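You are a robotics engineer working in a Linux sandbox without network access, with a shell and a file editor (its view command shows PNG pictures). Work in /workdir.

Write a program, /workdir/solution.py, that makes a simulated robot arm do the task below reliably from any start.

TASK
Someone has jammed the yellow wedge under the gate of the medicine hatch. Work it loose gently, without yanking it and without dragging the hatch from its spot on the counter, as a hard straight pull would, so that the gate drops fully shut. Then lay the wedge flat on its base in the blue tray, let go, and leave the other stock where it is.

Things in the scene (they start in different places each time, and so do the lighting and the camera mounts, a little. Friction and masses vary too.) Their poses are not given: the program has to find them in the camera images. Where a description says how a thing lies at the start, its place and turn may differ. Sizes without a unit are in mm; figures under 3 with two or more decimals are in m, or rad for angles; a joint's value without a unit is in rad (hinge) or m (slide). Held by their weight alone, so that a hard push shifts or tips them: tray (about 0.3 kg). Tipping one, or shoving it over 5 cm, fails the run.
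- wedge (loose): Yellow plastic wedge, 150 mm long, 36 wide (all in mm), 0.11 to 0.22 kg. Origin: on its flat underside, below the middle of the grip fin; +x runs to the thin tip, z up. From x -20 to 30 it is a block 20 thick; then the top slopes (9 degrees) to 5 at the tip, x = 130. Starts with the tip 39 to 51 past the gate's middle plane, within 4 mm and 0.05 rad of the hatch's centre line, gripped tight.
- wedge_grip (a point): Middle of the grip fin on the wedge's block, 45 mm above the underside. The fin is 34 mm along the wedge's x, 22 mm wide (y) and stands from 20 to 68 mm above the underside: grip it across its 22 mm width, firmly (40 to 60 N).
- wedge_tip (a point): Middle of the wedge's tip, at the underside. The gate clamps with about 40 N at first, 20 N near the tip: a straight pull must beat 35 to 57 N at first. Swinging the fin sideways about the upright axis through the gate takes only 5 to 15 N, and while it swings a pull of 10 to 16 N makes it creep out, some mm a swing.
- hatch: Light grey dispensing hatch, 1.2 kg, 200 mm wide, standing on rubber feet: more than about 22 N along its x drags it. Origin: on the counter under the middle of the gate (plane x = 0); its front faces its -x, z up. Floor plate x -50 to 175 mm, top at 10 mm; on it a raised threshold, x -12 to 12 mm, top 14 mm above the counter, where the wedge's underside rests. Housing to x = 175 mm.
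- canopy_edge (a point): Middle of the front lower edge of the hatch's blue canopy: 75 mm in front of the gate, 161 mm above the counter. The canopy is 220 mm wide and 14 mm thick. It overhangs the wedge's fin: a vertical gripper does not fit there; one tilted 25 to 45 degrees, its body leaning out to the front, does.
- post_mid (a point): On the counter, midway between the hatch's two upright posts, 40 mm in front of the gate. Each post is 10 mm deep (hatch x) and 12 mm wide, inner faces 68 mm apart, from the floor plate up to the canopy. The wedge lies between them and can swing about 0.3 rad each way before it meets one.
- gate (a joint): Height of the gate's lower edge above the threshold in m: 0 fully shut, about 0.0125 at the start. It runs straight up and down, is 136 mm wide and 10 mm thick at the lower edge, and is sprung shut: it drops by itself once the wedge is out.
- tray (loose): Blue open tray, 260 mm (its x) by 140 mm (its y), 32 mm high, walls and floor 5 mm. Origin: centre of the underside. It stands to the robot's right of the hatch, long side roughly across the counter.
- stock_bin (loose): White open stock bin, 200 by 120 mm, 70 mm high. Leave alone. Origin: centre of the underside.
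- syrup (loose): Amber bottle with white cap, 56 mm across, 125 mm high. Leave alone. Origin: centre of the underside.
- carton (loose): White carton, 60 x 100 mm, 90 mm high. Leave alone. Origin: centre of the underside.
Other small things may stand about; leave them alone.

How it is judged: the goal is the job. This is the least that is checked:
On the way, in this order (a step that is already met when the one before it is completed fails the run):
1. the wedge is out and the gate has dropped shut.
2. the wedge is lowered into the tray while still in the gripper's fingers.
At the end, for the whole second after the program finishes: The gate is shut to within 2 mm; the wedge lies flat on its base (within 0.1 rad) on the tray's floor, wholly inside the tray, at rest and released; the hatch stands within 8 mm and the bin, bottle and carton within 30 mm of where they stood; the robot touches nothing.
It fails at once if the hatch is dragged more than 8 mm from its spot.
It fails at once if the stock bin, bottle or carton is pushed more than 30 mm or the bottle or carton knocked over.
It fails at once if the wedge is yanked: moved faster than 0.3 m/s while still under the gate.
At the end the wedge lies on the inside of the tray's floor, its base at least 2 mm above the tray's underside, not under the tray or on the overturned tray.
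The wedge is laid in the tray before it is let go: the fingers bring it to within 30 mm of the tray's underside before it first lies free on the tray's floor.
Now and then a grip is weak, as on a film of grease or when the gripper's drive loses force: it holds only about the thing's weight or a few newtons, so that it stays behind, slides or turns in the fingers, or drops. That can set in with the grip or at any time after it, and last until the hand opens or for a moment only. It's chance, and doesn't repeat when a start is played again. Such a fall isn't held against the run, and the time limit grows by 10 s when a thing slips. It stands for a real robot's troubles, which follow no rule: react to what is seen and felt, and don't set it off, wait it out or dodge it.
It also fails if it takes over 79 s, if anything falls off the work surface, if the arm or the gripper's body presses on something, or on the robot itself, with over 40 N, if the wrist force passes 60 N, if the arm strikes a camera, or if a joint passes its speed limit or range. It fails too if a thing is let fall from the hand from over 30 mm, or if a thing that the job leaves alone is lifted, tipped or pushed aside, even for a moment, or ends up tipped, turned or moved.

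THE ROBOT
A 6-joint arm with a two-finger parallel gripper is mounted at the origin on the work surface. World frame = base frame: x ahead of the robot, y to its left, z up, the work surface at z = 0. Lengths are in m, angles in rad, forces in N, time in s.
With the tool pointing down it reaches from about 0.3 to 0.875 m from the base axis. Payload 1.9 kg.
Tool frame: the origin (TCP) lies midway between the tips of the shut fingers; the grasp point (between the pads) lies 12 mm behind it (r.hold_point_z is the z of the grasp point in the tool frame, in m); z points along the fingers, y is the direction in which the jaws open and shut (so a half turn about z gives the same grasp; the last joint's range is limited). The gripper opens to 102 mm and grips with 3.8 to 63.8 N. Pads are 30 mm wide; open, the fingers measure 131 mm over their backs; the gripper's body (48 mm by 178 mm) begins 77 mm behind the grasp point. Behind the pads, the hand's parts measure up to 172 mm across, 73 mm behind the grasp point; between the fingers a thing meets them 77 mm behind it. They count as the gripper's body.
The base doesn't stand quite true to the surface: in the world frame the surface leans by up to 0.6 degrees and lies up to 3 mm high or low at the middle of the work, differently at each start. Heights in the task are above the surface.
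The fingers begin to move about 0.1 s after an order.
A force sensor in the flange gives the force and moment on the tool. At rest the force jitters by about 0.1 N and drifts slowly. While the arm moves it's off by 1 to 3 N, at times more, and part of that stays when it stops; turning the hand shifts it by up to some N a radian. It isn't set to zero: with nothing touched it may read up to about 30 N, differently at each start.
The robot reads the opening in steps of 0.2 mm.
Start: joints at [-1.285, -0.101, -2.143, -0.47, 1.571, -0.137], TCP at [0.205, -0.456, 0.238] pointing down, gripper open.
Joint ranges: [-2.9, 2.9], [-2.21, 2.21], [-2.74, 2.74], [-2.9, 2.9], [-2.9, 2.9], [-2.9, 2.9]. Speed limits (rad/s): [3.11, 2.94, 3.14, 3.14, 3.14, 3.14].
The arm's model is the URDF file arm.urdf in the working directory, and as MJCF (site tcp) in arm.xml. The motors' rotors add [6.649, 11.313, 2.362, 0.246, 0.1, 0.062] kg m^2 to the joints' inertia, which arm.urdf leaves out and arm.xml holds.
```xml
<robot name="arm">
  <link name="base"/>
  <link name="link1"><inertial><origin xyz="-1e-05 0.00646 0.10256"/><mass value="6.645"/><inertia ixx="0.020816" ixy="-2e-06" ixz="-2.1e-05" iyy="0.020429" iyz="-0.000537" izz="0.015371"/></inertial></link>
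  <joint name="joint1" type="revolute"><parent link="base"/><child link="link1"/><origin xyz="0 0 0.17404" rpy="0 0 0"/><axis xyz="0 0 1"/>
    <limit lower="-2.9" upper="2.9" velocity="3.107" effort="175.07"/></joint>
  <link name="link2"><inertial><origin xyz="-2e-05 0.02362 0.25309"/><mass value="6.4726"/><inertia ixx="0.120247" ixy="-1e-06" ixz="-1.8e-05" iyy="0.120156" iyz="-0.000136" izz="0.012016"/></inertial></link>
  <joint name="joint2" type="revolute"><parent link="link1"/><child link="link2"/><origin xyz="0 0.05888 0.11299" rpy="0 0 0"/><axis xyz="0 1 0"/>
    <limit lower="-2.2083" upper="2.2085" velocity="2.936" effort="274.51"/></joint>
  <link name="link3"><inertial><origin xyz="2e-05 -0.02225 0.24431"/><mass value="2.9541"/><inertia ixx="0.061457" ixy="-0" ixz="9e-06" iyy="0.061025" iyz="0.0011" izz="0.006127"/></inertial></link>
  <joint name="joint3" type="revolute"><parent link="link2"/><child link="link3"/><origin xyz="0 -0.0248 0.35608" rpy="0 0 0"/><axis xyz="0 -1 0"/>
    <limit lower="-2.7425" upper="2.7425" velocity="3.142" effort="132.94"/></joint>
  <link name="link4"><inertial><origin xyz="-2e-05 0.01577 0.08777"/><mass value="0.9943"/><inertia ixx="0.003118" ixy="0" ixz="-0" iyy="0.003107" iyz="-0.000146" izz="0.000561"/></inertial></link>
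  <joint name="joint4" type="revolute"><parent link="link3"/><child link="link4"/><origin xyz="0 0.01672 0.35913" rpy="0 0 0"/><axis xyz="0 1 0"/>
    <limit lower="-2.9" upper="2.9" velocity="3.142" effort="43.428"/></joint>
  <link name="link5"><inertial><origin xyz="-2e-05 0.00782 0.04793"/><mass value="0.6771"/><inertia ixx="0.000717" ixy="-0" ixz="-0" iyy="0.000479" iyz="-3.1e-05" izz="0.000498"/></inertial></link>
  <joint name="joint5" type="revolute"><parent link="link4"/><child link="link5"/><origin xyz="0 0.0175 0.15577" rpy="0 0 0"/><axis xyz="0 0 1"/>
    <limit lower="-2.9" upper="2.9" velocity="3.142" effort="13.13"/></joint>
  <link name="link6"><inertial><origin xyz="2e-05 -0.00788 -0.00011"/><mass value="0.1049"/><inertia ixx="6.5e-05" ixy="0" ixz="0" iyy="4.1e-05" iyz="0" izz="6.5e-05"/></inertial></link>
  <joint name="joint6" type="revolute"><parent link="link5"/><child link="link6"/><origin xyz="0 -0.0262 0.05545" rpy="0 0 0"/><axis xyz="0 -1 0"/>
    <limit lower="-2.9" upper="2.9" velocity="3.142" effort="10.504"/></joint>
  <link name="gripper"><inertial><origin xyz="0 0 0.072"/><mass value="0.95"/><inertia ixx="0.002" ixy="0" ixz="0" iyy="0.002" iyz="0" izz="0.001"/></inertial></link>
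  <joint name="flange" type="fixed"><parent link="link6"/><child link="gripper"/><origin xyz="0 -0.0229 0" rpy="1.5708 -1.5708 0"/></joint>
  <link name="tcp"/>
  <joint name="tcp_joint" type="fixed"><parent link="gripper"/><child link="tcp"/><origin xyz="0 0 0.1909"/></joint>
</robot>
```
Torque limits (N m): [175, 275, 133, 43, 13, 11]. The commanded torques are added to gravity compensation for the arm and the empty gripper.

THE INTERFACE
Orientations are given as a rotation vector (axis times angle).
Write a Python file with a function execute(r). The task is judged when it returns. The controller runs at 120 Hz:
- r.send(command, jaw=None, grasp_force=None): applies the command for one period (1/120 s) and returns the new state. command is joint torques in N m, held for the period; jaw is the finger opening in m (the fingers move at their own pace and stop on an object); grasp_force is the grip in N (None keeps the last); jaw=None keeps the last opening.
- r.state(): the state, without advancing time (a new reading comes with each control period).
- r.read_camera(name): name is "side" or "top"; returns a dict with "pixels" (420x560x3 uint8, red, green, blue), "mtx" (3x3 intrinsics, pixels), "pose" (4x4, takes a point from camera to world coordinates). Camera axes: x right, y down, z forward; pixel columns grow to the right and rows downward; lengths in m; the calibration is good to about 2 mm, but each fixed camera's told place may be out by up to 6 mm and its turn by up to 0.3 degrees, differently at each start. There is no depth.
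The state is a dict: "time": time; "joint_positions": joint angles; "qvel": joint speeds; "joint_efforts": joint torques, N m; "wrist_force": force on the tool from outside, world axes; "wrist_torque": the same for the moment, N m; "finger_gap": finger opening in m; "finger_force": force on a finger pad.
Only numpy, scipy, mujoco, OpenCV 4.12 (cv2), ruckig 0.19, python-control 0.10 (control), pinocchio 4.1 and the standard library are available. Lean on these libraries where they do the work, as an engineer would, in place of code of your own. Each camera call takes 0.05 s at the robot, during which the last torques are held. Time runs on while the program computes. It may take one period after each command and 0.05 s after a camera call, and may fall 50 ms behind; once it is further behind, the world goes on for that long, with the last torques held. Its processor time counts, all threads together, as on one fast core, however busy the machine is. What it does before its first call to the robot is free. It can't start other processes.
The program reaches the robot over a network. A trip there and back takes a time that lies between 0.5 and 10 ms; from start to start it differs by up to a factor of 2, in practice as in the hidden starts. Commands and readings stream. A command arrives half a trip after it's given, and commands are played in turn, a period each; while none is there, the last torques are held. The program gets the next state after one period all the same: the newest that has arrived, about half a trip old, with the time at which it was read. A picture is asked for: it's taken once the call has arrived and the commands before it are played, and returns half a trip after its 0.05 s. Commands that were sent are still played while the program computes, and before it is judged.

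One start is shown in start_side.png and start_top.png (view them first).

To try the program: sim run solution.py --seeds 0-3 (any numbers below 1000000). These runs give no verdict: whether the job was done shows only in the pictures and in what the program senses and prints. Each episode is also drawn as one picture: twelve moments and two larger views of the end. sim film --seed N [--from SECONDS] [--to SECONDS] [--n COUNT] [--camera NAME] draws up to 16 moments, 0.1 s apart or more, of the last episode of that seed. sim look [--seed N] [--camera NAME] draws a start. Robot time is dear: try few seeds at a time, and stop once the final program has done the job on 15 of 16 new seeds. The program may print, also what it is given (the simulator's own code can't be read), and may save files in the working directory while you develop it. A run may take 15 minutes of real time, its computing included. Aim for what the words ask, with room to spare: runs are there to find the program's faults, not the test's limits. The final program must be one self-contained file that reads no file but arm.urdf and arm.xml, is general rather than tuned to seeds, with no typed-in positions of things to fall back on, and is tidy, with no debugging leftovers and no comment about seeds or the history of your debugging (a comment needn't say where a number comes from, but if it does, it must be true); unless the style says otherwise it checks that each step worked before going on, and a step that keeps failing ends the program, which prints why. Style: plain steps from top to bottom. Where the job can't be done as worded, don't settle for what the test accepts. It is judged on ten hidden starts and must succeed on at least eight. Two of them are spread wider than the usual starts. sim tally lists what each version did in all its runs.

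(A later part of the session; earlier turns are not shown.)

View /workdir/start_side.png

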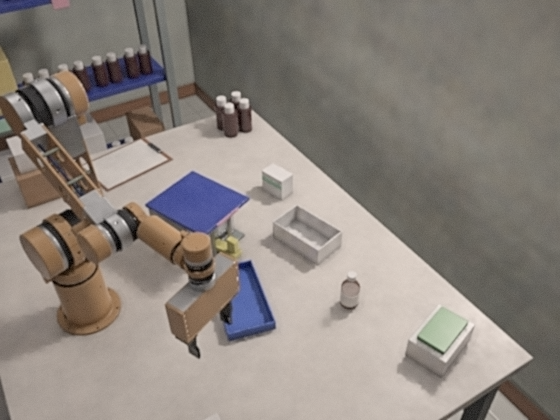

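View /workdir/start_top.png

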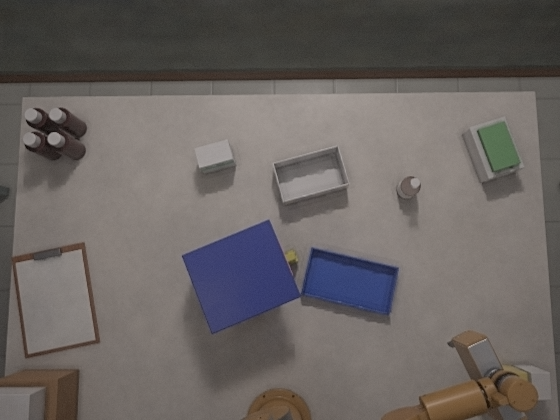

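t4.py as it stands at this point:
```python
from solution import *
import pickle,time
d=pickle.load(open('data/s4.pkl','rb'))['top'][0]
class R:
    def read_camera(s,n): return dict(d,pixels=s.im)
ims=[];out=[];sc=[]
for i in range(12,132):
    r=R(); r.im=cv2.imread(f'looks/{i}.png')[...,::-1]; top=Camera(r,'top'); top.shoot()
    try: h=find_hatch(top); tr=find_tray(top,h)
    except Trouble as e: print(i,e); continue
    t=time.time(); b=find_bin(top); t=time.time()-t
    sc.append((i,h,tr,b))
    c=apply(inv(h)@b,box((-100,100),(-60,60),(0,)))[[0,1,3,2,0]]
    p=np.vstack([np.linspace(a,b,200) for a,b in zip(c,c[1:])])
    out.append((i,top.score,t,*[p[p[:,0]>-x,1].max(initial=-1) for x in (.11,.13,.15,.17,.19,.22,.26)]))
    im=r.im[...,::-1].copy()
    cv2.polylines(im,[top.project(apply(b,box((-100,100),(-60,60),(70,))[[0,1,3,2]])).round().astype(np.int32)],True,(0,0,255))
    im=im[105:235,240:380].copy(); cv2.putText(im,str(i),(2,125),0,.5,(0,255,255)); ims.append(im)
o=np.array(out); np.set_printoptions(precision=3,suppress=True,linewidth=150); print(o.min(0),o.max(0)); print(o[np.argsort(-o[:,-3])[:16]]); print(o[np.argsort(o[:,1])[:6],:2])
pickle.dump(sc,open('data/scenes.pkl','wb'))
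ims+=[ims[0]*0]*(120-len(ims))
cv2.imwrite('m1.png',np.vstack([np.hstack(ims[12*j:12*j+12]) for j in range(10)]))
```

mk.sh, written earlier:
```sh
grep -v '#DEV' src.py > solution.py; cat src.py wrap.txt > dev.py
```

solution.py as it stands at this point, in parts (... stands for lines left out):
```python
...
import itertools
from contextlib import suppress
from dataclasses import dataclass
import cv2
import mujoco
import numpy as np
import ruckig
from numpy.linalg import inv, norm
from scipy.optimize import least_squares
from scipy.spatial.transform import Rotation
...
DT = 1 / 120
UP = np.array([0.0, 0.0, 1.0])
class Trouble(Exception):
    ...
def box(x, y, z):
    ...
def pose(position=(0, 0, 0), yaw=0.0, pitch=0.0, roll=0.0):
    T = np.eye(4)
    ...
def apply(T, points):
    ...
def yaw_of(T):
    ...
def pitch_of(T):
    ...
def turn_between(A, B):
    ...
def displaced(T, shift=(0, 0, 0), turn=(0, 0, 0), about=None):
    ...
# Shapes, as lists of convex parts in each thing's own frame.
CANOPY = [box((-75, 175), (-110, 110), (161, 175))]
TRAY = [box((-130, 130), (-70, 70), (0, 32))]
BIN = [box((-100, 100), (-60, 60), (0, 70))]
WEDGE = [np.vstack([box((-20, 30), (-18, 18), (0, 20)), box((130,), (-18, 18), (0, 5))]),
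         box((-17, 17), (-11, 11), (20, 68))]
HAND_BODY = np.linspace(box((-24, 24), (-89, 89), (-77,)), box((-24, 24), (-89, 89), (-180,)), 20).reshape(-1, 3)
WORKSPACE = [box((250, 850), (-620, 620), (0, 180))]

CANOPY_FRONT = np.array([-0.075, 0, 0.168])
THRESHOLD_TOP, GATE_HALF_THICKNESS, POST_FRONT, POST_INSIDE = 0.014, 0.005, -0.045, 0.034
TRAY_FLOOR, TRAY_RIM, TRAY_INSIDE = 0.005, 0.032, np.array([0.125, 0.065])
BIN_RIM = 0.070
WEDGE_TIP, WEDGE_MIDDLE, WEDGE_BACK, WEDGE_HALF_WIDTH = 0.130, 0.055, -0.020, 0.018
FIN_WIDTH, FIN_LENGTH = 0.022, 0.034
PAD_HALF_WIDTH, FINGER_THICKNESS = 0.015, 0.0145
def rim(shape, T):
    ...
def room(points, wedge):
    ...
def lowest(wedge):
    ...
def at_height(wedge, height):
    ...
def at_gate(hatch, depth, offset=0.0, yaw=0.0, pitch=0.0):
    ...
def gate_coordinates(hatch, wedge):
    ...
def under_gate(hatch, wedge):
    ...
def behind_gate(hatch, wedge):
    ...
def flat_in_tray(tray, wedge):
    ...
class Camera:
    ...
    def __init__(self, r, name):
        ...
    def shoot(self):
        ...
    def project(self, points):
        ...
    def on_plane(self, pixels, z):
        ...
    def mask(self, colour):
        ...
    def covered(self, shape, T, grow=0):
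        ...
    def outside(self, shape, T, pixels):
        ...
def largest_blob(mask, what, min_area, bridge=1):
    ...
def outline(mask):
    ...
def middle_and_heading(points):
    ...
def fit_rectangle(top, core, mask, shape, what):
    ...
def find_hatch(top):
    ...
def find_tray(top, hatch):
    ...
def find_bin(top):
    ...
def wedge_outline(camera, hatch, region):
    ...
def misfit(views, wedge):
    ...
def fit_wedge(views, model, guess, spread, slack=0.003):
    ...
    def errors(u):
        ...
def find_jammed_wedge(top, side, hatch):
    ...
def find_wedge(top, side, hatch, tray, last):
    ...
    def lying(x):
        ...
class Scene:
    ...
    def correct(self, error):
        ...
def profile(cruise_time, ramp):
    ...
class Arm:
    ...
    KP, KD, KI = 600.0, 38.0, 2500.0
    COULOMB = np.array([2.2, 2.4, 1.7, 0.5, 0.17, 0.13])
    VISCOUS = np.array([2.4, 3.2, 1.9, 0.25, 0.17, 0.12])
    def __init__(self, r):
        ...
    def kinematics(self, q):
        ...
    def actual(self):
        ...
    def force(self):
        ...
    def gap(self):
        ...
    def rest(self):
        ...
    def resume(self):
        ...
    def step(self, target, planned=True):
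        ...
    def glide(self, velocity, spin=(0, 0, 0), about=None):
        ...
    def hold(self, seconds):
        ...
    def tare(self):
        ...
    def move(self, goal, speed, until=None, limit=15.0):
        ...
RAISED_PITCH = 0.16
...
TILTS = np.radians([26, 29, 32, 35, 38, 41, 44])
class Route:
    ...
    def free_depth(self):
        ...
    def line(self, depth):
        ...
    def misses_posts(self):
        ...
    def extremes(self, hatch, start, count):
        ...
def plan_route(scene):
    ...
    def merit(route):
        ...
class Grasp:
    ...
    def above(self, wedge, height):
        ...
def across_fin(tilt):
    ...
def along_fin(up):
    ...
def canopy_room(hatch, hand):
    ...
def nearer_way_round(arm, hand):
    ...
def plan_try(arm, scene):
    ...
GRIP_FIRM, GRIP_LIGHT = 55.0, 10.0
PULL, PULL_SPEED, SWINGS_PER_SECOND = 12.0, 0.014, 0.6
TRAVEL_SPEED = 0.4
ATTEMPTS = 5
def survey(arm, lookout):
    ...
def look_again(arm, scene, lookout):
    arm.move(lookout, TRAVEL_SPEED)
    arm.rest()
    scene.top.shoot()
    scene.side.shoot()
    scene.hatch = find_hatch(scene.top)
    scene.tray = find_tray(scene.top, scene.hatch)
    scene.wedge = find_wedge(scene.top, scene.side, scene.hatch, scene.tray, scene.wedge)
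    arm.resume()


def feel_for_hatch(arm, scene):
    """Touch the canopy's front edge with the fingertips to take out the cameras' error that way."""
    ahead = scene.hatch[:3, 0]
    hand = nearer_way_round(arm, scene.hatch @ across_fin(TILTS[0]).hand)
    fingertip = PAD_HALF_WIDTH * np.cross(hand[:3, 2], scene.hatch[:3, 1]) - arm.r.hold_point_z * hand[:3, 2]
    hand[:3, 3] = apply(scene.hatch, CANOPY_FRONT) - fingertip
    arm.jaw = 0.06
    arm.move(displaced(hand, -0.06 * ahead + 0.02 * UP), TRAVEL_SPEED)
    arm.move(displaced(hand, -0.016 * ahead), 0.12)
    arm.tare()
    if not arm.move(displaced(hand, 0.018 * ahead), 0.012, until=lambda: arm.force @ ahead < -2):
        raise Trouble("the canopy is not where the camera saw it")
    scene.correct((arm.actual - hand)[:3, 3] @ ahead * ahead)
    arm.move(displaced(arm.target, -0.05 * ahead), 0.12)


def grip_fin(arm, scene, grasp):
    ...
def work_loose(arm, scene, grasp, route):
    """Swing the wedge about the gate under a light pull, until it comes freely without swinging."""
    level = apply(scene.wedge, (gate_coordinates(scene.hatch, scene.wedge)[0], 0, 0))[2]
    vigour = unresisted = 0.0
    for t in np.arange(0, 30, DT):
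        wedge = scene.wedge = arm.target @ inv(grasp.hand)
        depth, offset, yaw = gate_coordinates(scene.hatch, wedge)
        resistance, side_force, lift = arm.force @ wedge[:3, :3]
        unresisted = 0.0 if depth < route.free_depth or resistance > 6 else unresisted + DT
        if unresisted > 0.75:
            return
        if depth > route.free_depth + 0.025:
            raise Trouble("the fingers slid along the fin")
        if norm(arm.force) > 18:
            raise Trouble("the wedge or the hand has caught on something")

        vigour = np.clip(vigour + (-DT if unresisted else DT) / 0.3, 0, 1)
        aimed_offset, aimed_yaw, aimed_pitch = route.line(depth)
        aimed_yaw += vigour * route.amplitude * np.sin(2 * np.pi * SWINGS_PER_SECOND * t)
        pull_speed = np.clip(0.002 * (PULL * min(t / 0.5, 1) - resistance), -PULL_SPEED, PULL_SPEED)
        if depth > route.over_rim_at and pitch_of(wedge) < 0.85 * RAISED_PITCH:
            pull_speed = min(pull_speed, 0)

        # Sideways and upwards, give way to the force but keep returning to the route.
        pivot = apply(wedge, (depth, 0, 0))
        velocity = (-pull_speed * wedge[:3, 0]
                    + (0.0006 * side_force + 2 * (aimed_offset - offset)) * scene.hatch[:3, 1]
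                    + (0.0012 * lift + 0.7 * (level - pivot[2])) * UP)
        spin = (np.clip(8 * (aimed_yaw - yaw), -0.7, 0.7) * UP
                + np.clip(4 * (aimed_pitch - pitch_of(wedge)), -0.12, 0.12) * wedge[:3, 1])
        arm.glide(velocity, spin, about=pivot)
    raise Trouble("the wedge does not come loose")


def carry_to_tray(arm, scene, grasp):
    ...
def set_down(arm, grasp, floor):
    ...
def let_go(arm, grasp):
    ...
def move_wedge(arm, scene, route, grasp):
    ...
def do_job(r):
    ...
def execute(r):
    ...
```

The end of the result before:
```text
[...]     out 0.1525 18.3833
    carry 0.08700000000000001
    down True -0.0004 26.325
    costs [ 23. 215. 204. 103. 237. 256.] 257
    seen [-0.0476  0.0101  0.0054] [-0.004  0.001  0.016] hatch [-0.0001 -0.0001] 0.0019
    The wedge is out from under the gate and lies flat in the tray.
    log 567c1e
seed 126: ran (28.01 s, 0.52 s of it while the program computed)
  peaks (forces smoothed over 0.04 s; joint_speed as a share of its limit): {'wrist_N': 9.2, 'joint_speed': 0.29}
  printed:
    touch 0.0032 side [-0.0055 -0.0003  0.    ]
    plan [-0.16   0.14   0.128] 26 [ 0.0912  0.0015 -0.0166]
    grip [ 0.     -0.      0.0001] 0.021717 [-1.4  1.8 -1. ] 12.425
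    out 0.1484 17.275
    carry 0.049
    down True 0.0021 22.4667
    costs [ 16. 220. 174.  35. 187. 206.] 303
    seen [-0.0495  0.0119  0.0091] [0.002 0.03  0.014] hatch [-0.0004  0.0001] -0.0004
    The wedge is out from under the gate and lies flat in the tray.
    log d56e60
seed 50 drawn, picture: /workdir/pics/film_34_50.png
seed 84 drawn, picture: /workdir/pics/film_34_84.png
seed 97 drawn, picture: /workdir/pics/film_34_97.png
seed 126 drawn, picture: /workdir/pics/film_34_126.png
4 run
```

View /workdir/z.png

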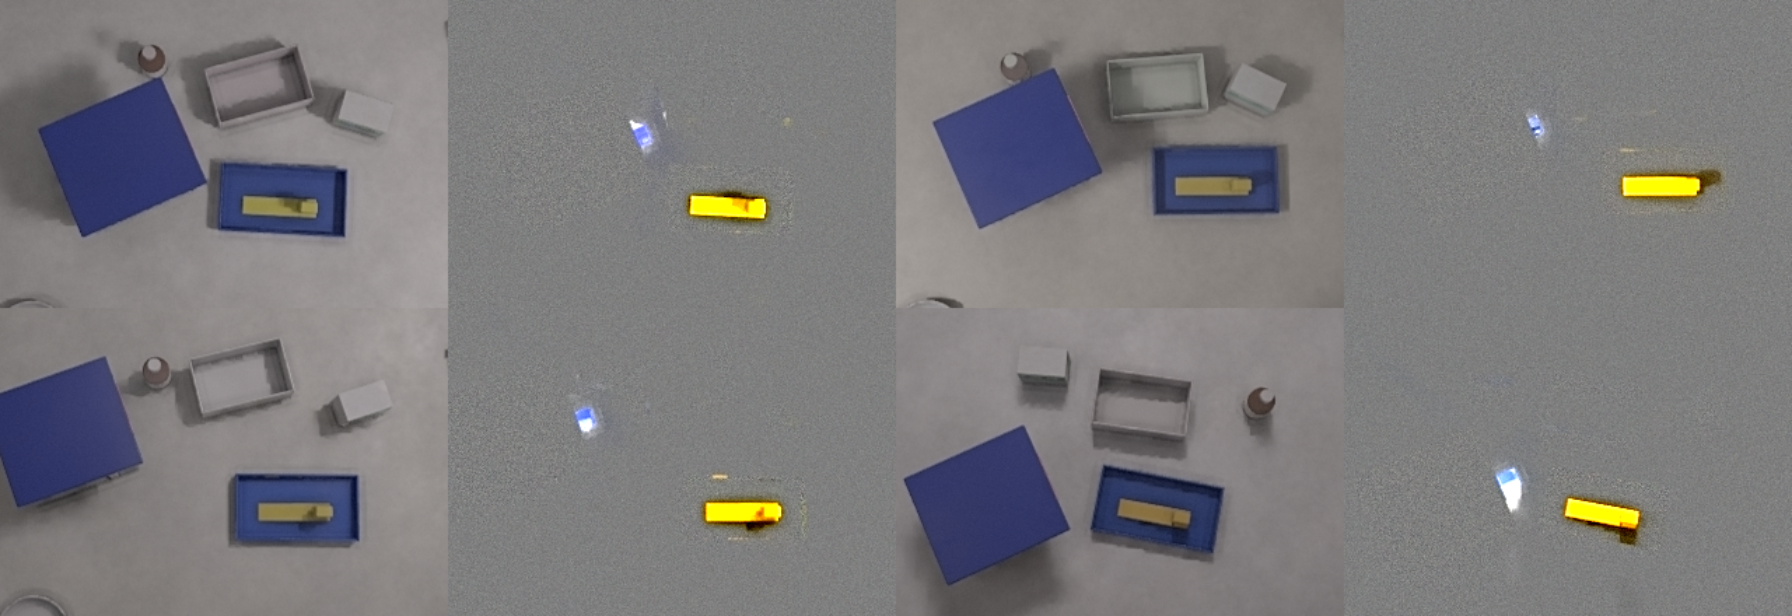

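```bash
cd /workdir; cp data/scenes.pkl data/scenes0.pkl; python - <<'E'
s=open('src.py').read()
def rep(a,b):
    global s
    assert a in s,a
    s=s.replace(a,b)
rep("box((250, 850), (-620, 620), (0, 180))","box((250, 920), (-620, 620), (0, 180))")
rep("-0.016 * ahead), 0.12","-0.02 * ahead), 0.12")
rep("0.018 * ahead), 0.012","0.02 * ahead), 0.012")
rep('''            raise Trouble("the wedge or the hand has caught on something")
''','''            raise Trouble("the wedge or the hand has caught on something")
        if arm.state["finger_force"] < GRIP_FIRM / 4:
            raise Trouble("the grip has gone weak")
''')
rep('''    scene.hatch = find_hatch(scene.top)
''','''    if norm((find_hatch(scene.top) - scene.hatch)[:3, 3]) > 0.008:
        raise Trouble("the hatch has been dragged from its spot")
''')
rep("    start = scene.hatch,  #DEV\n","")
rep("(inv(start[0]) @ scene.hatch)[:2, 3].round(4), yaw_of(inv(start[0]) @ scene.hatch).round(4))","(inv(scene.hatch) @ find_hatch(scene.top))[:2, 3].round(4))")
open('src.py','w').write(s)
E
sh mk.sh; sed -i 's/top.score/0/' t4.py; python t4.py | head -3; python - <<'E'
import pickle,numpy as np
a,b=[pickle.load(open(f'/workdir/data/{n}.pkl','rb')) for n in ('scenes0','scenes')]
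print(len(a),len(b),np.max([[np.abs(x[k]-y[k])[:2,3].max() for k in (1,2,3)] for x,y in zip(a,b)],0))
E
awk 'length>120' solution.py; wc -l solution.py; sed -n '/--- planning/,$p' solution.py
```

```text
[12.     0.     0.438 -1.    -1.    -1.    -1.    -1.    -1.    -1.   ] [131.      0.      0.846  -0.054  -0.046   0.011   0.018   0.025   0.102   0.103]
[[ 97.      0.      0.638  -1.     -1.      0.011   0.018   0.025   0.036   0.051]
 [ 50.      0.      0.772  -1.     -1.     -1.      0.009   0.013   0.018   0.025]
120 120 [0.00443892 0.00280612 0.005     ]
765 solution.py
# ---------------------------------------------------------------- planning

RAISED_PITCH = 0.16
# A hand that leans little and takes the fin high keeps its body above the stock.
TILTS = np.radians([26, 29, 32, 35, 38, 41, 44])


@dataclass
class Route:
    """The wedge's way out from under the gate, in the terms of at_gate()."""
    heading: float = 0.0
    amplitude: float = 0.14
    over_rim_at: float = np.inf  # depth from which its back end has to be raised over the tray's rim

    @property
    def free_depth(self):
        return WEDGE_TIP + GATE_HALF_THICKNESS + WEDGE_HALF_WIDTH * abs(self.heading)

    def line(self, depth):
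        """Offset, middle yaw and pitch. It turns as the canopy gives room, its axis midway between the posts."""
        turned = max(8 * (depth - 0.066) - self.amplitude, 0)
        yaw = np.clip(self.heading, -turned, turned)
        return 0.038 * np.tan(yaw), yaw, RAISED_PITCH * np.clip((depth - self.over_rim_at) / 0.02 + 1, 0, 1)

    def misses_posts(self):
        offset, yaw, _ = np.abs(self.line(self.free_depth))
        yaw += self.amplitude
        return -POST_FRONT * np.tan(yaw) - offset + WEDGE_HALF_WIDTH / np.cos(yaw) < POST_INSIDE - 0.005

    def extremes(self, hatch, start, count):
        """Depths and poses at both ends of the swings from depth `start` on, and at the finish."""
        swinging = itertools.product(np.linspace(start, self.free_depth + 0.003, count), (-1, 1))
        for depth, end in (*swinging, (self.free_depth + 0.013, 0)):
            offset, yaw, pitch = self.line(depth)
            yield depth, at_gate(hatch, depth, offset, yaw + end * self.amplitude, pitch)


def plan_route(scene):
    """Swings that miss the posts and the bin, lean away from the row of stock and are otherwise wide."""
    start = gate_coordinates(scene.hatch, scene.wedge)[0]
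    bin_rim, tray_rim = rim(BIN, scene.bin), rim(TRAY, scene.tray)

    def merit(route):
        places = [place for _, place in route.extremes(scene.hatch, start, 4)]
        to_bin = min(room(bin_rim, place) for place in places)
        to_row = bin_rim[:, 0].min() - max(place[0, 3] for place in places)
        return 50 * min(to_bin, 0.012) + 4 * min(to_row, 0.08) + route.amplitude - route.heading ** 2

    routes = itertools.starmap(Route, itertools.product(np.linspace(-0.48, 0.48, 25), (0.14, 0.11, 0.08, 0.06)))
    route = max(filter(Route.misses_posts, routes), key=merit)
    near_tray = [depth for depth, place in route.extremes(scene.hatch, start, 20) if room(tray_rim, place) < 0.008]
    route.over_rim_at = min(near_tray, default=np.inf)
    return route


@dataclass
class Grasp:
    hand: np.ndarray  # the hand's pose in the wedge's frame
    width: float      # of the fin, between the jaws
    slant: float      # the hand comes and goes this far behind the wedge for each unit of height
    roll: float       # of the wedge as it is set down

    def above(self, wedge, height):
        heading = pose(yaw=yaw_of(wedge))[:3, 0]
        return displaced(wedge @ self.hand, height * (UP - self.slant * heading))


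def across_fin(tilt):
    return Grasp(pose((-0.002, 0, 0.053), pitch=-tilt, roll=np.pi), FIN_WIDTH, np.tan(tilt), 0.0)


def along_fin(up):
    """For a wedge that has toppled, its +y or -y side up: rolls it up far enough to settle on its base."""
    hand = pose((0, 0.008 * up, 0.048), roll=np.pi - up * np.radians(67)) @ pose(yaw=np.pi / 2)
    return Grasp(hand, FIN_LENGTH, 0.0, up * np.radians(28))


def canopy_room(hatch, hand):
    points, canopy = apply(inv(hatch) @ hand, HAND_BODY), CANOPY[0]
    return np.maximum(canopy.min(0) - points, points - canopy.max(0)).max(1).min()


def nearer_way_round(arm, hand):
    """Of the two hand poses that give the same grasp, the one that takes less turning."""
    return min(hand, hand @ pose(yaw=np.pi), key=lambda T: norm(turn_between(arm.target, T)))


def plan_try(arm, scene):
    """The route out from under the gate (None if the wedge is out) and a grasp that fits all along it."""
    route, places = None, [scene.wedge]
    if under_gate(scene.hatch, scene.wedge):
        route = plan_route(scene)
        start = gate_coordinates(scene.hatch, scene.wedge)[0]
        places += [place for _, place in route.extremes(scene.hatch, start, 12)]
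    if scene.wedge[2, 2] > 0.7:
        grasp = max(map(across_fin, TILTS),
                    key=lambda g: min(0.009, *(canopy_room(scene.hatch, place @ g.hand) for place in places)))
    else:
        grasp = along_fin(np.sign(scene.wedge[2, 1]))
    grasp.hand = inv(scene.wedge) @ nearer_way_round(arm, scene.wedge @ grasp.hand)
    return route, grasp


# ---------------------------------------------------------------- the steps

GRIP_FIRM, GRIP_LIGHT = 55.0, 10.0
PULL, PULL_SPEED, SWINGS_PER_SECOND = 12.0, 0.014, 0.6
TRAVEL_SPEED = 0.4
ATTEMPTS = 5


def survey(arm, lookout):
    top, side = Camera(arm.r, "top"), Camera(arm.r, "side")
    arm.move(lookout, TRAVEL_SPEED)
    arm.rest()
    top.shoot()
    side.shoot()
    hatch = find_hatch(top)
    scene = Scene(top, side, hatch, find_tray(top, hatch), find_bin(top), find_jammed_wedge(top, side, hatch))
    arm.resume()
    return scene


def look_again(arm, scene, lookout):
    arm.move(lookout, TRAVEL_SPEED)
    arm.rest()
    scene.top.shoot()
    scene.side.shoot()
    if norm((find_hatch(scene.top) - scene.hatch)[:3, 3]) > 0.008:
        raise Trouble("the hatch has been dragged from its spot")
    scene.tray = find_tray(scene.top, scene.hatch)
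    scene.wedge = find_wedge(scene.top, scene.side, scene.hatch, scene.tray, scene.wedge)
    arm.resume()


def feel_for_hatch(arm, scene):
    """Touch the canopy's front edge with the fingertips to take out the cameras' error that way."""
    ahead = scene.hatch[:3, 0]
    hand = nearer_way_round(arm, scene.hatch @ across_fin(TILTS[0]).hand)
    fingertip = PAD_HALF_WIDTH * np.cross(hand[:3, 2], scene.hatch[:3, 1]) - arm.r.hold_point_z * hand[:3, 2]
    hand[:3, 3] = apply(scene.hatch, CANOPY_FRONT) - fingertip
    arm.jaw = 0.06
    arm.move(displaced(hand, -0.06 * ahead + 0.02 * UP), TRAVEL_SPEED)
    arm.move(displaced(hand, -0.02 * ahead), 0.12)
    arm.tare()
    if not arm.move(displaced(hand, 0.02 * ahead), 0.012, until=lambda: arm.force @ ahead < -2):
        raise Trouble("the canopy is not where the camera saw it")
    scene.correct((arm.actual - hand)[:3, 3] @ ahead * ahead)
    arm.move(displaced(arm.target, -0.05 * ahead), 0.12)


def grip_fin(arm, scene, grasp):
    """Come down over the fin and close slowly, giving way to the first finger that touches."""
    hand = scene.wedge @ grasp.hand
    play = np.clip(room(rim(BIN, scene.bin), scene.wedge) - 0.01, 0.012, 0.02)
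    arm.jaw = grasp.width + 2 * play
    arm.move(grasp.above(scene.wedge, 0.1), TRAVEL_SPEED)
    arm.move(grasp.above(scene.wedge, 0.035), 0.15, limit=10)
    arm.tare()
    if arm.move(hand, 0.03, until=lambda: arm.force[2] > 4, limit=8):
        arm.move(displaced(arm.actual, 0.002 * UP), 0.03)
    arm.tare()
    across = hand[:3, 1]
    arm.grip = GRIP_FIRM
    while arm.jaw > grasp.width - 0.018:
        arm.jaw -= 0.03 * DT
        give = 0.003 if arm.gap > grasp.width + 0.001 else 0.0008
        arm.glide(np.clip(give * arm.force @ across, -0.02, 0.02) * across)
    if abs(arm.gap - grasp.width) > 0.004:
        raise Trouble("the fingers did not close on the fin")
    arm.held_width = grasp.width
    if under_gate(scene.hatch, scene.wedge):
        scene.correct((arm.actual - hand)[:3, 3] @ across * across)


def work_loose(arm, scene, grasp, route):
    """Swing the wedge about the gate under a light pull, until it comes freely without swinging."""
    level = apply(scene.wedge, (gate_coordinates(scene.hatch, scene.wedge)[0], 0, 0))[2]
    vigour = unresisted = 0.0
    for t in np.arange(0, 30, DT):
        wedge = scene.wedge = arm.target @ inv(grasp.hand)
        depth, offset, yaw = gate_coordinates(scene.hatch, wedge)
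        resistance, side_force, lift = arm.force @ wedge[:3, :3]
        unresisted = 0.0 if depth < route.free_depth or resistance > 6 else unresisted + DT
        if unresisted > 0.75:
            return
        if depth > route.free_depth + 0.025:
            raise Trouble("the fingers slid along the fin")
        if norm(arm.force) > 18:
            raise Trouble("the wedge or the hand has caught on something")
        if arm.state["finger_force"] < GRIP_FIRM / 4:
            raise Trouble("the grip has gone weak")

        vigour = np.clip(vigour + (-DT if unresisted else DT) / 0.3, 0, 1)
        aimed_offset, aimed_yaw, aimed_pitch = route.line(depth)
        aimed_yaw += vigour * route.amplitude * np.sin(2 * np.pi * SWINGS_PER_SECOND * t)
        pull_speed = np.clip(0.002 * (PULL * min(t / 0.5, 1) - resistance), -PULL_SPEED, PULL_SPEED)
        if depth > route.over_rim_at and pitch_of(wedge) < 0.85 * RAISED_PITCH:
            pull_speed = min(pull_speed, 0)

        # Sideways and upwards, give way to the force but keep returning to the route.
        pivot = apply(wedge, (depth, 0, 0))
        velocity = (-pull_speed * wedge[:3, 0]
                    + (0.0006 * side_force + 2 * (aimed_offset - offset)) * scene.hatch[:3, 1]
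                    + (0.0012 * lift + 0.7 * (level - pivot[2])) * UP)
        spin = (np.clip(8 * (aimed_yaw - yaw), -0.7, 0.7) * UP
                + np.clip(4 * (aimed_pitch - pitch_of(wedge)), -0.12, 0.12) * wedge[:3, 1])
        arm.glide(velocity, spin, about=pivot)
    raise Trouble("the wedge does not come loose")


def carry_to_tray(arm, scene, grasp):
    """Lift the wedge, draw it out from between the posts and bring it over the tray, as low as is safe."""
    wedge = arm.target @ inv(grasp.hand)
    x, y, _ = apply(inv(scene.hatch) @ wedge, (WEDGE_TIP, 0, 0))
    draw = max(x - POST_FRONT + 0.025, 0) if abs(y) < 0.12 else 0
    drawn = pose(wedge[:3, 3], yaw_of(wedge)) @ pose((-draw, 0, 0), roll=grasp.roll)
    # Aim a little to the tray's near side, away from the row of stock.
    spots = [scene.tray @ pose((0.005, 0.012, 0), yaw) @ pose((-WEDGE_MIDDLE, 0, 0), roll=grasp.roll)
             for yaw in (0, np.pi)]
    over_tray = min(spots, key=lambda spot: norm(turn_between(drawn, spot)))

    shift, turn = (over_tray - drawn)[:3, 3], turn_between(drawn, over_tray)
    way = [displaced(drawn, s * shift, s * turn) for s in np.linspace(0, 1, 12)]
    bin_rim = rim(BIN, scene.bin)
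    bin_in_way = min(room(bin_rim, pose(place[:3, 3], yaw_of(place))) for place in way) < 0.025
    height = (BIN_RIM if bin_in_way else TRAY_RIM) + 0.017
    for place, speed in ((wedge, 0.08), (drawn, 0.12), (over_tray, 0.15)):
        scene.wedge = at_height(place, height)
        arm.move(scene.wedge @ grasp.hand, speed, limit=9)


def set_down(arm, grasp, floor):
    """Lower the wedge until it is seated. The grip is eased at the end, so that it can settle flat."""
    seated = at_height(arm.target @ inv(grasp.hand), floor) @ grasp.hand
    arm.tare()
    arm.move(displaced(seated, 0.008 * UP), 0.04, until=lambda: arm.force[2] > 3)
    arm.grip = GRIP_LIGHT
    felt = arm.move(displaced(seated, -0.014 * UP), 0.008, until=lambda: arm.force[2] > 4.5)
    if not felt:
        raise Trouble("the wedge was not felt to touch down")


def let_go(arm, grasp):
    """Open the hand and take it away the way it came."""
    arm.held_width = None
    arm.jaw = max(arm.jaw, grasp.width + 0.024)
    arm.hold(0.5)
    wedge = arm.target @ inv(grasp.hand)
    arm.move(grasp.above(wedge, 0.035), 0.1)
    arm.move(grasp.above(wedge, 0.11), 0.25)


def move_wedge(arm, scene, route, grasp):
    """One try at freeing the wedge and laying it in the tray. Returns whether it was laid on its base."""
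    aloft = False
    try:
        grip_fin(arm, scene, grasp)
        if route:
            work_loose(arm, scene, grasp, route)
        aloft = True
        carry_to_tray(arm, scene, grasp)
        aloft = False
        set_down(arm, grasp, TRAY_FLOOR)
        return grasp.roll == 0
    except Trouble as trouble:
        print(f"{arm.state['time']:.1f} s: {trouble}")
        if aloft and arm.held_width:
            with suppress(Trouble):
                set_down(arm, grasp, 0)
        return False


def do_job(r):
    arm = Arm(r)
    lookout = displaced(arm.target, turn=-0.35 * UP, about=np.zeros(3))  # out of both cameras' way
    scene = survey(arm, lookout)
    feel_for_hatch(arm, scene)
    for _ in range(ATTEMPTS):
        arm.rest()
        route, grasp = plan_try(arm, scene)
        arm.resume()
        laid = move_wedge(arm, scene, route, grasp)
        let_go(arm, grasp)
        look_again(arm, scene, lookout)
        if laid and flat_in_tray(scene.tray, scene.wedge):
            arm.rest()
            print("The wedge is out from under the gate and lies flat in the tray.")
            return
    raise Trouble(f"the wedge is not in the tray after {ATTEMPTS} tries")


def execute(r):
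    try:
        do_job(r)
    except Trouble as trouble:
        r.send(np.zeros(6))
        print(f"Stopped: {trouble}.")
```

```bash
cd /workdir; sim run solution.py --seeds 2000-2007 | tee o.txt
cat > fin.py <<'E'
import cv2,numpy as np,subprocess,re,sys
ims=[]
for s,p in re.findall(r'seed (\d+) drawn, picture: (\S+)',open('o.txt').read()):
    a=cv2.imread(subprocess.check_output(['sim','look','--seed',s,'--camera','top'],text=True).split()[1]).astype(np.float32)
    f=cv2.imread(p); b=cv2.resize(f[675:1125,:600],(560,420),interpolation=cv2.INTER_CUBIC).astype(np.float32); c=cv2.resize(f[675:1125,600:],(560,420))
    d=128+4*(cv2.GaussianBlur(b,(0,0),1)-cv2.GaussianBlur(a,(0,0),1))
    im=np.hstack([b[100:340,120:450],d[100:340,120:450],c[120:360,170:400]]).clip(0,255).astype(np.uint8); cv2.putText(im,s,(4,20),0,.7,(0,255,255),2); ims.append(im)
ims+=[ims[0]*0]*(len(ims)%2)
cv2.imwrite('z.png',np.vstack([np.hstack(ims[k:k+2]) for k in range(0,len(ims),2)]))
E
python fin.py
```

View /workdir/z.png

```text
seed 2000: ran (27.85 s, 0.29 s of it while the program computed)
  peaks (forces smoothed over 0.04 s; joint_speed as a share of its limit): {'wrist_N': 8.6, 'joint_speed': 0.29}
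  printed:
    The wedge is out from under the gate and lies flat in the tray.
seed 2001: ran (29.48 s, 0.33 s of it while the program computed)
  peaks (forces smoothed over 0.04 s; joint_speed as a share of its limit): {'wrist_N': 7.68, 'joint_speed': 0.3}
  printed:
    The wedge is out from under the gate and lies flat in the tray.
seed 2002: ran (27.89 s, 0.54 s of it while the program computed)
  peaks (forces smoothed over 0.04 s; joint_speed as a share of its limit): {'wrist_N': 10.17, 'joint_speed': 0.3}
  printed:
    The wedge is out from under the gate and lies flat in the tray.
seed 2003: ran (30.19 s, 0.47 s of it while the program computed)
  peaks (forces smoothed over 0.04 s; joint_speed as a share of its limit): {'wrist_N': 8.17, 'joint_speed': 0.32}
  printed:
    The wedge is out from under the gate and lies flat in the tray.
seed 2004: ran (28.76 s, 0.4 s of it while the program computed)
  peaks (forces smoothed over 0.04 s; joint_speed as a share of its limit): {'wrist_N': 9.59, 'joint_speed': 0.3}
  printed:
    The wedge is out from under the gate and lies flat in the tray.
seed 2005: ran (35.73 s, 0.47 s of it while the program computed)
  peaks (forces smoothed over 0.04 s; joint_speed as a share of its limit): {'wrist_N': 15.02, 'joint_speed': 0.3}
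  printed:
    The wedge is out from under the gate and lies flat in the tray.
seed 2006: ran (30.75 s, 0.5 s of it while the program computed)
  peaks (forces smoothed over 0.04 s; joint_speed as a share of its limit): {'wrist_N': 9.23, 'joint_speed': 0.53}
  printed:
    The wedge is out from under the gate and lies flat in the tray.
seed 2007: ran (40.74 s, 0.72 s of it while the program computed)
  peaks (forces smoothed over 0.04 s; joint_speed as a share of its limit): {'wrist_N': 6.91, 'joint_speed': 0.31}
  printed:
    15.0 s: the grip has gone weak
    The wedge is out from under the gate and lies flat in the tray.
seed 2000 drawn, picture: /workdir/pics/film_42_2000.png
seed 2001 drawn, picture: /workdir/pics/film_42_2001.png
seed 2002 drawn, picture: /workdir/pics/film_42_2002.png
seed 2003 drawn, picture: /workdir/pics/film_42_2003.png
seed 2004 drawn, picture: /workdir/pics/film_42_2004.png
seed 2005 drawn, picture: /workdir/pics/film_42_2005.png
seed 2006 drawn, picture: /workdir/pics/film_42_2006.png
seed 2007 drawn, picture: /workdir/pics/film_42_2007.png
8 run
```

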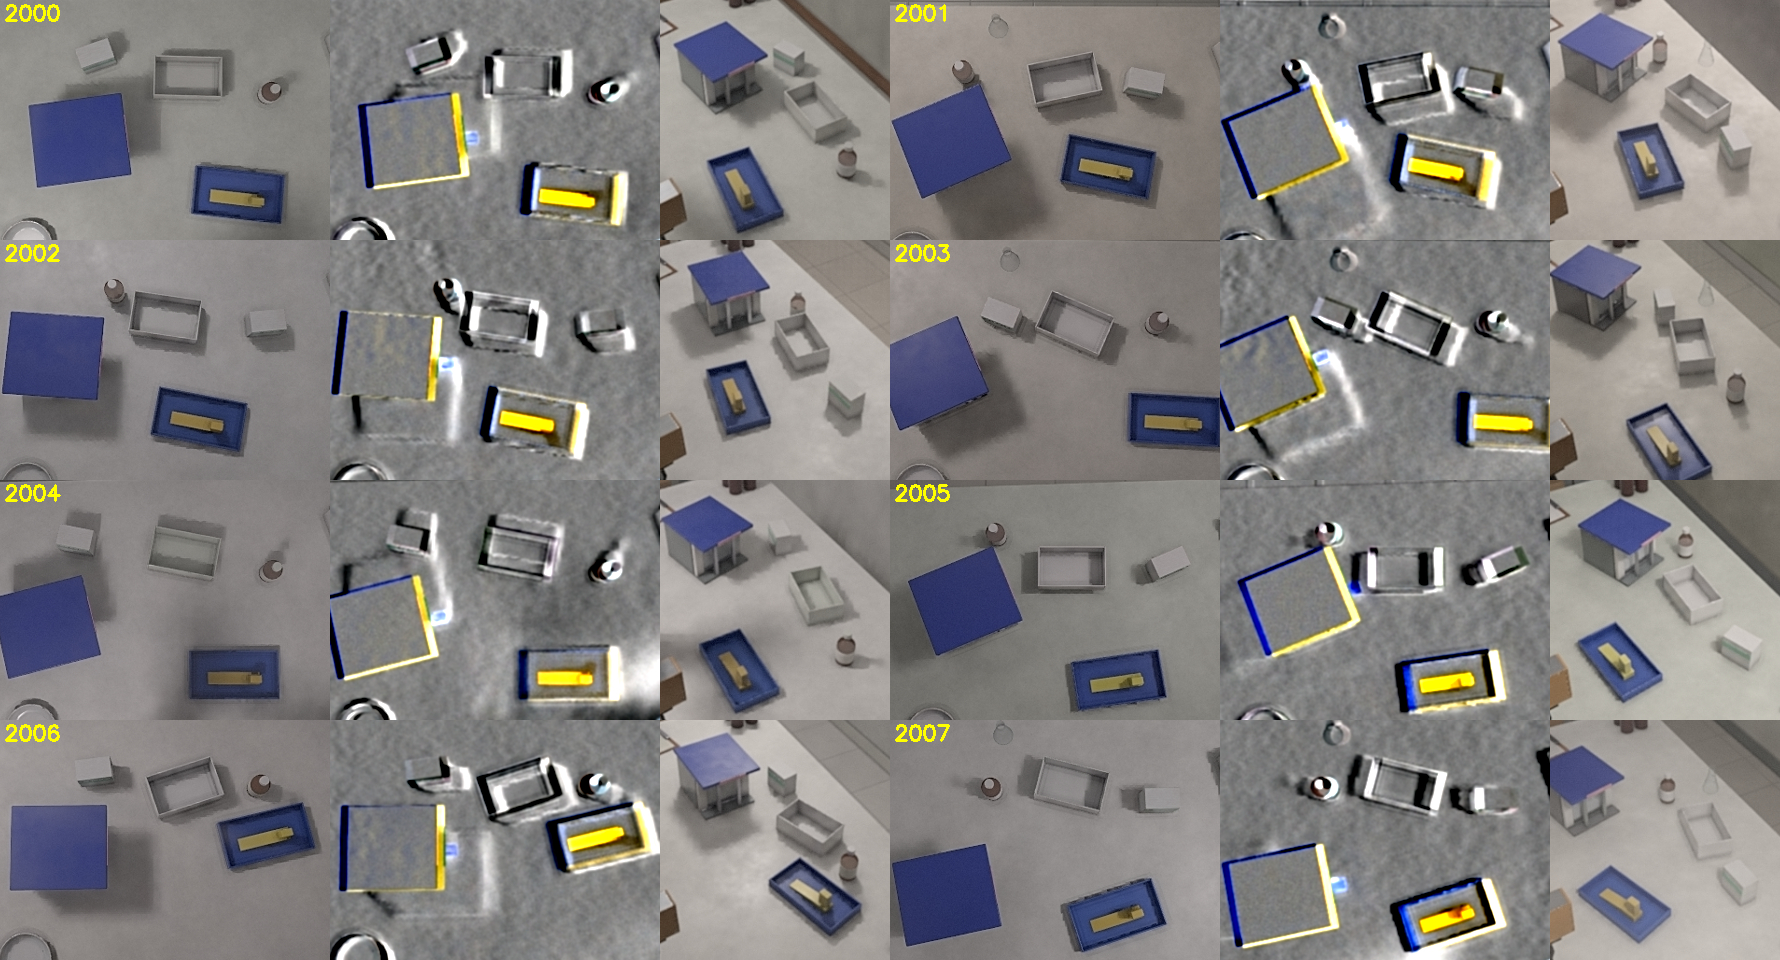

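```bash
cd /workdir; python - <<'E'
s=open('fin.py').read()
s=s.replace("    d=128","""    ga,gb=[cv2.GaussianBlur(x.mean(2),(0,0),1.2) for x in (a,b)]; M=np.ones(ga.shape,np.uint8); M[330:]=0
    (dx,dy),_=cv2.phaseCorrelate(ga[:330],gb[:330]); W=np.float32([[1,0,dx],[0,1,dy]])
    _,W=cv2.findTransformECC(ga,gb,W,cv2.MOTION_AFFINE,(3,100,1e-6),M,1); b=cv2.warpAffine(b,W,(560,420),flags=cv2.INTER_CUBIC|cv2.WARP_INVERSE_MAP)
    d=128""")
open('fin.py','w').write(s)
E
python fin.py
```

View /workdir/z.png

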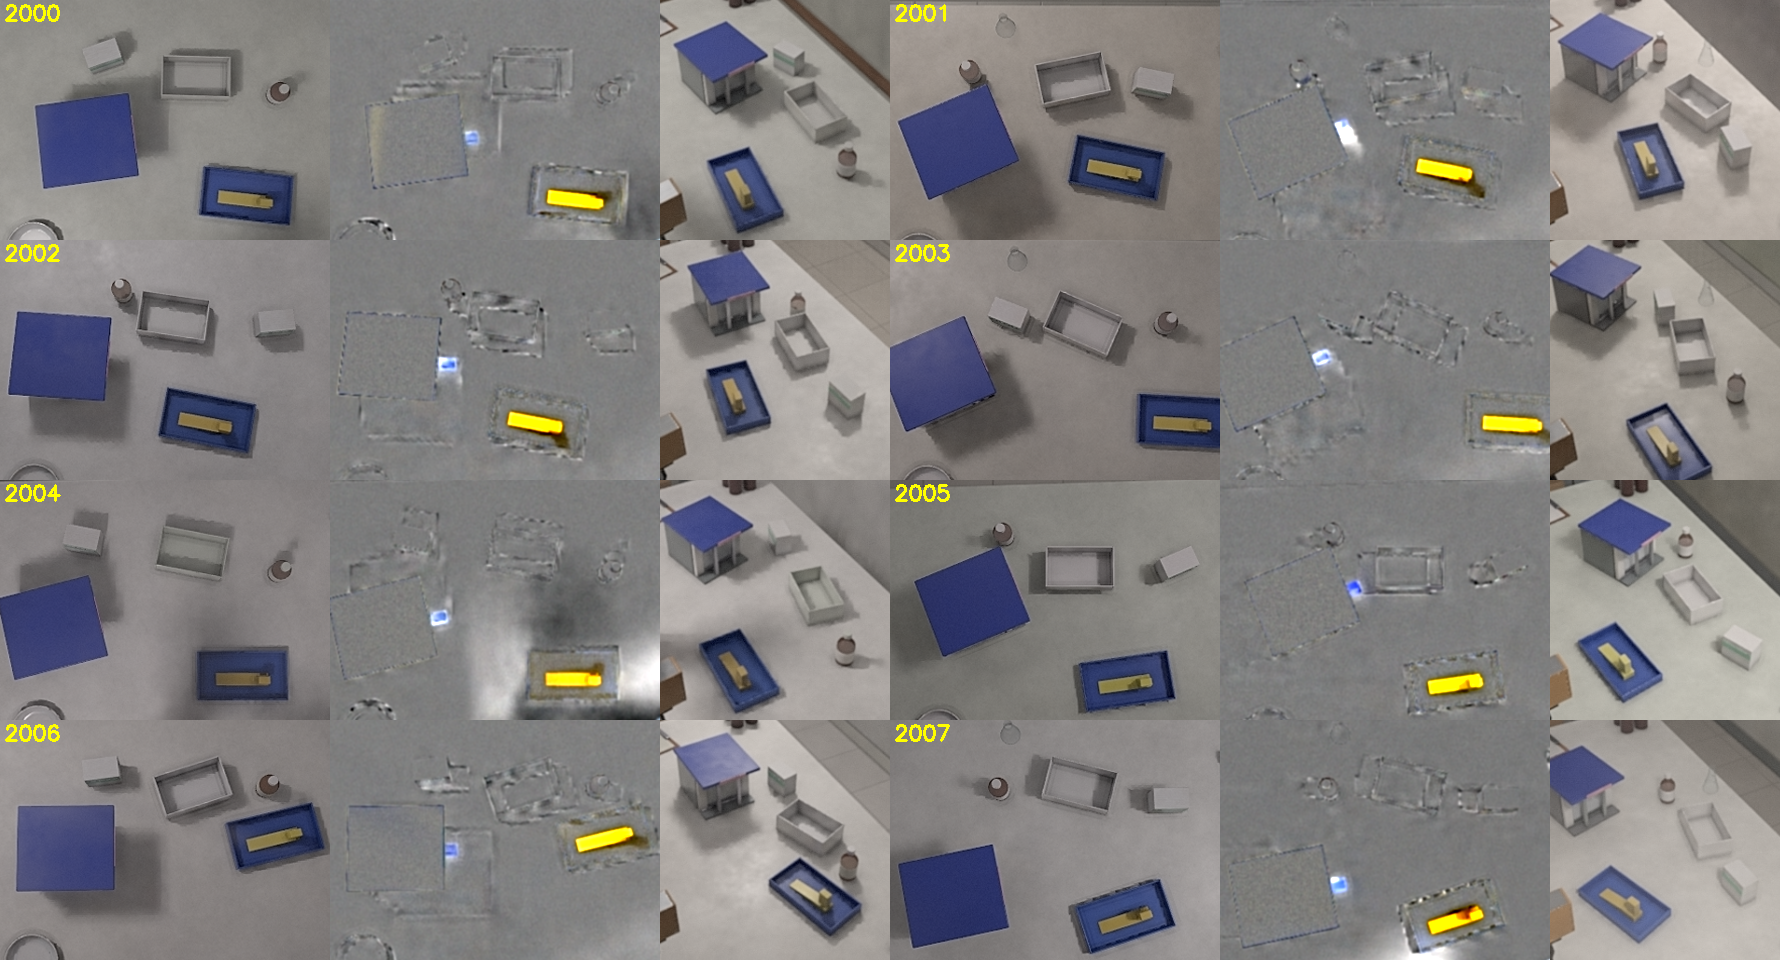

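```bash
cd /workdir; sim run solution.py --seeds 2008-2015 | tee o.txt; python fin.py
```

View /workdir/z.png

```text
seed 2008: ran (29.07 s, 0.86 s of it while the program computed)
  peaks (forces smoothed over 0.04 s; joint_speed as a share of its limit): {'wrist_N': 9.09, 'joint_speed': 0.29}
  printed:
    The wedge is out from under the gate and lies flat in the tray.
seed 2009: ran (26.84 s, 0.84 s of it while the program computed)
  peaks (forces smoothed over 0.04 s; joint_speed as a share of its limit): {'wrist_N': 9.79, 'joint_speed': 0.28}
  printed:
    The wedge is out from under the gate and lies flat in the tray.
seed 2010: ran (29.29 s, 0.72 s of it while the program computed)
  peaks (forces smoothed over 0.04 s; joint_speed as a share of its limit): {'wrist_N': 8.7, 'joint_speed': 0.35}
  printed:
    The wedge is out from under the gate and lies flat in the tray.
seed 2011: ran (29.5 s, 0.6 s of it while the program computed)
  peaks (forces smoothed over 0.04 s; joint_speed as a share of its limit): {'wrist_N': 7.86, 'joint_speed': 0.45}
  printed:
    The wedge is out from under the gate and lies flat in the tray.
seed 2012: ran (28.05 s, 0.57 s of it while the program computed)
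  peaks (forces smoothed over 0.04 s; joint_speed as a share of its limit): {'wrist_N': 8.7, 'joint_speed': 0.27}
  printed:
    The wedge is out from under the gate and lies flat in the tray.
seed 2013: ran (29.67 s, 0.63 s of it while the program computed)
  peaks (forces smoothed over 0.04 s; joint_speed as a share of its limit): {'wrist_N': 8.63, 'joint_speed': 0.35}
  printed:
    The wedge is out from under the gate and lies flat in the tray.
seed 2014: ran (31.47 s, 0.69 s of it while the program computed)
  peaks (forces smoothed over 0.04 s; joint_speed as a share of its limit): {'wrist_N': 9.49, 'joint_speed': 0.31}
  printed:
    The wedge is out from under the gate and lies flat in the tray.
seed 2015: ran (28.17 s, 0.44 s of it while the program computed)
  peaks (forces smoothed over 0.04 s; joint_speed as a share of its limit): {'wrist_N': 7.14, 'joint_speed': 0.3}
  printed:
    The wedge is out from under the gate and lies flat in the tray.
seed 2008 drawn, picture: /workdir/pics/film_50_2008.png
seed 2009 drawn, picture: /workdir/pics/film_50_2009.png
seed 2010 drawn, picture: /workdir/pics/film_50_2010.png
seed 2011 drawn, picture: /workdir/pics/film_50_2011.png
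seed 2012 drawn, picture: /workdir/pics/film_50_2012.png
seed 2013 drawn, picture: /workdir/pics/film_50_2013.png
seed 2014 drawn, picture: /workdir/pics/film_50_2014.png
seed 2015 drawn, picture: /workdir/pics/film_50_2015.png
8 run
```

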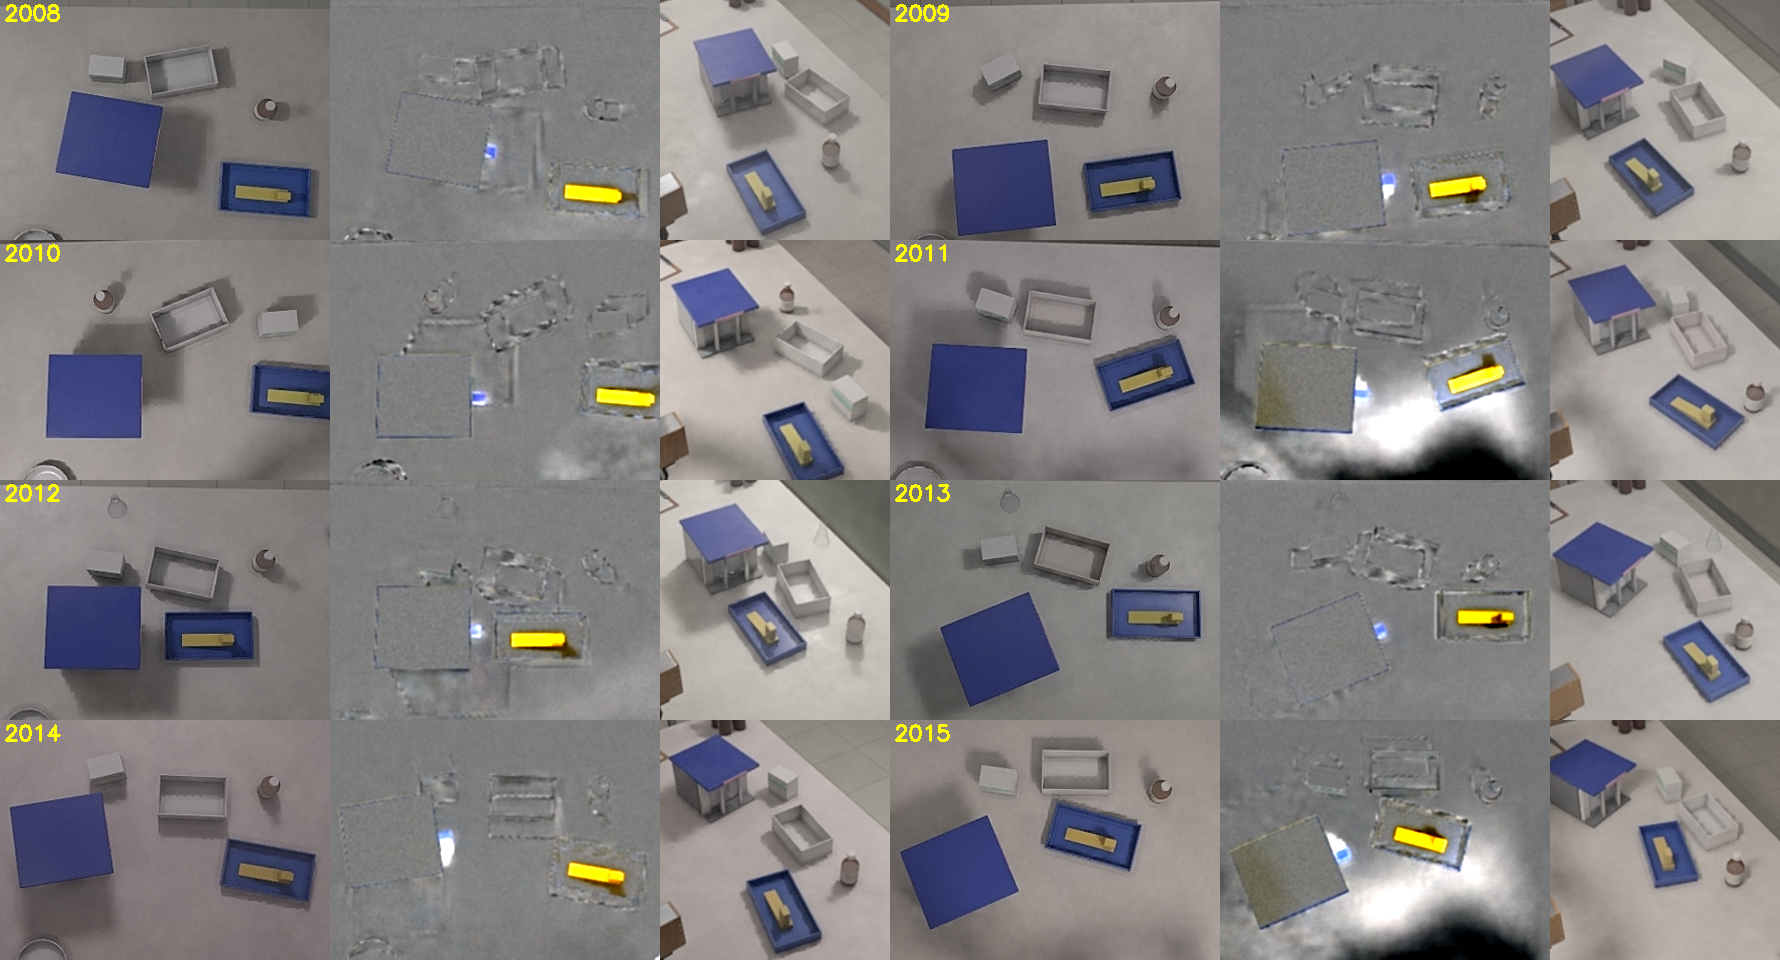

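```bash
cd /workdir; sim tally; grep -n -i -E "seed|DEV|extra|pickle|open\(|print" solution.py; python -m pyflakes solution.py 2>/dev/null; for n in $(grep -oE "^[A-Z_, ]+ =" solution.py | tr -d ',=') $(grep -oP "^\s*def \K\w+" solution.py); do [ $(grep -cw $n solution.py) -lt 2 ] && echo "once: $n"; done
```

```text
versions 1-2: 13 runs
version 3, dev.py: 1 runs, on seeds 0; peak wrist force 14 N, highest fall 0 mm, largest shift of a thing to be left alone 0 mm
version 4, dev.py: 3 runs, on seeds 1,37,96; peak wrist force 9 N, highest fall 0 mm, largest shift of a thing to be left alone 0 mm
version 5, dev1.py: 1 runs, on seeds 2; peak wrist force 10 N, highest fall 0 mm, largest shift of a thing to be left alone 0 mm
version 6, dev2.py: 1 runs, on seeds 3; peak wrist force 9 N, highest fall 4 mm, largest shift of a thing to be left alone 0 mm
version 7, dev3.py: 1 runs, on seeds 4; peak wrist force 68 N, highest fall 0 mm, largest shift of a thing to be left alone 0 mm
version 8, dev1.py: 1 runs, on seeds 5; peak wrist force 8 N, highest fall 2 mm, largest shift of a thing to be left alone 0 mm
version 9, dev2.py: 1 runs, on seeds 3; peak wrist force 9 N, highest fall 0 mm, largest shift of a thing to be left alone 0 mm
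version 10, dev3.py: 1 runs, on seeds 6; peak wrist force 9 N, highest fall 0 mm, largest shift of a thing to be left alone 0 mm
version 11, dev2.py: 1 runs, on seeds 3; peak wrist force 9 N, highest fall 7 mm, largest shift of a thing to be left alone 0 mm
version 12, dev.py: 6 runs, on seeds 50,62,80,84,97,124; peak wrist force 22 N, highest fall 0 mm, largest shift of a thing to be left alone 11 mm
version 13, dev.py: 4 runs, on seeds 50,84,97,126; peak wrist force 11 N, highest fall 0 mm, largest shift of a thing to be left alone 0 mm
version 14, solution.py as it stands: 16 runs, on seeds 2000-2015; peak wrist force 15 N, highest fall 0 mm, largest shift of a thing to be left alone 0 mm
734:        print(f"{arm.state['time']:.1f} s: {trouble}")
755:            print("The wedge is out from under the gate and lies flat in the tray.")
765:        print(f"Stopped: {trouble}.")
once: execute
```

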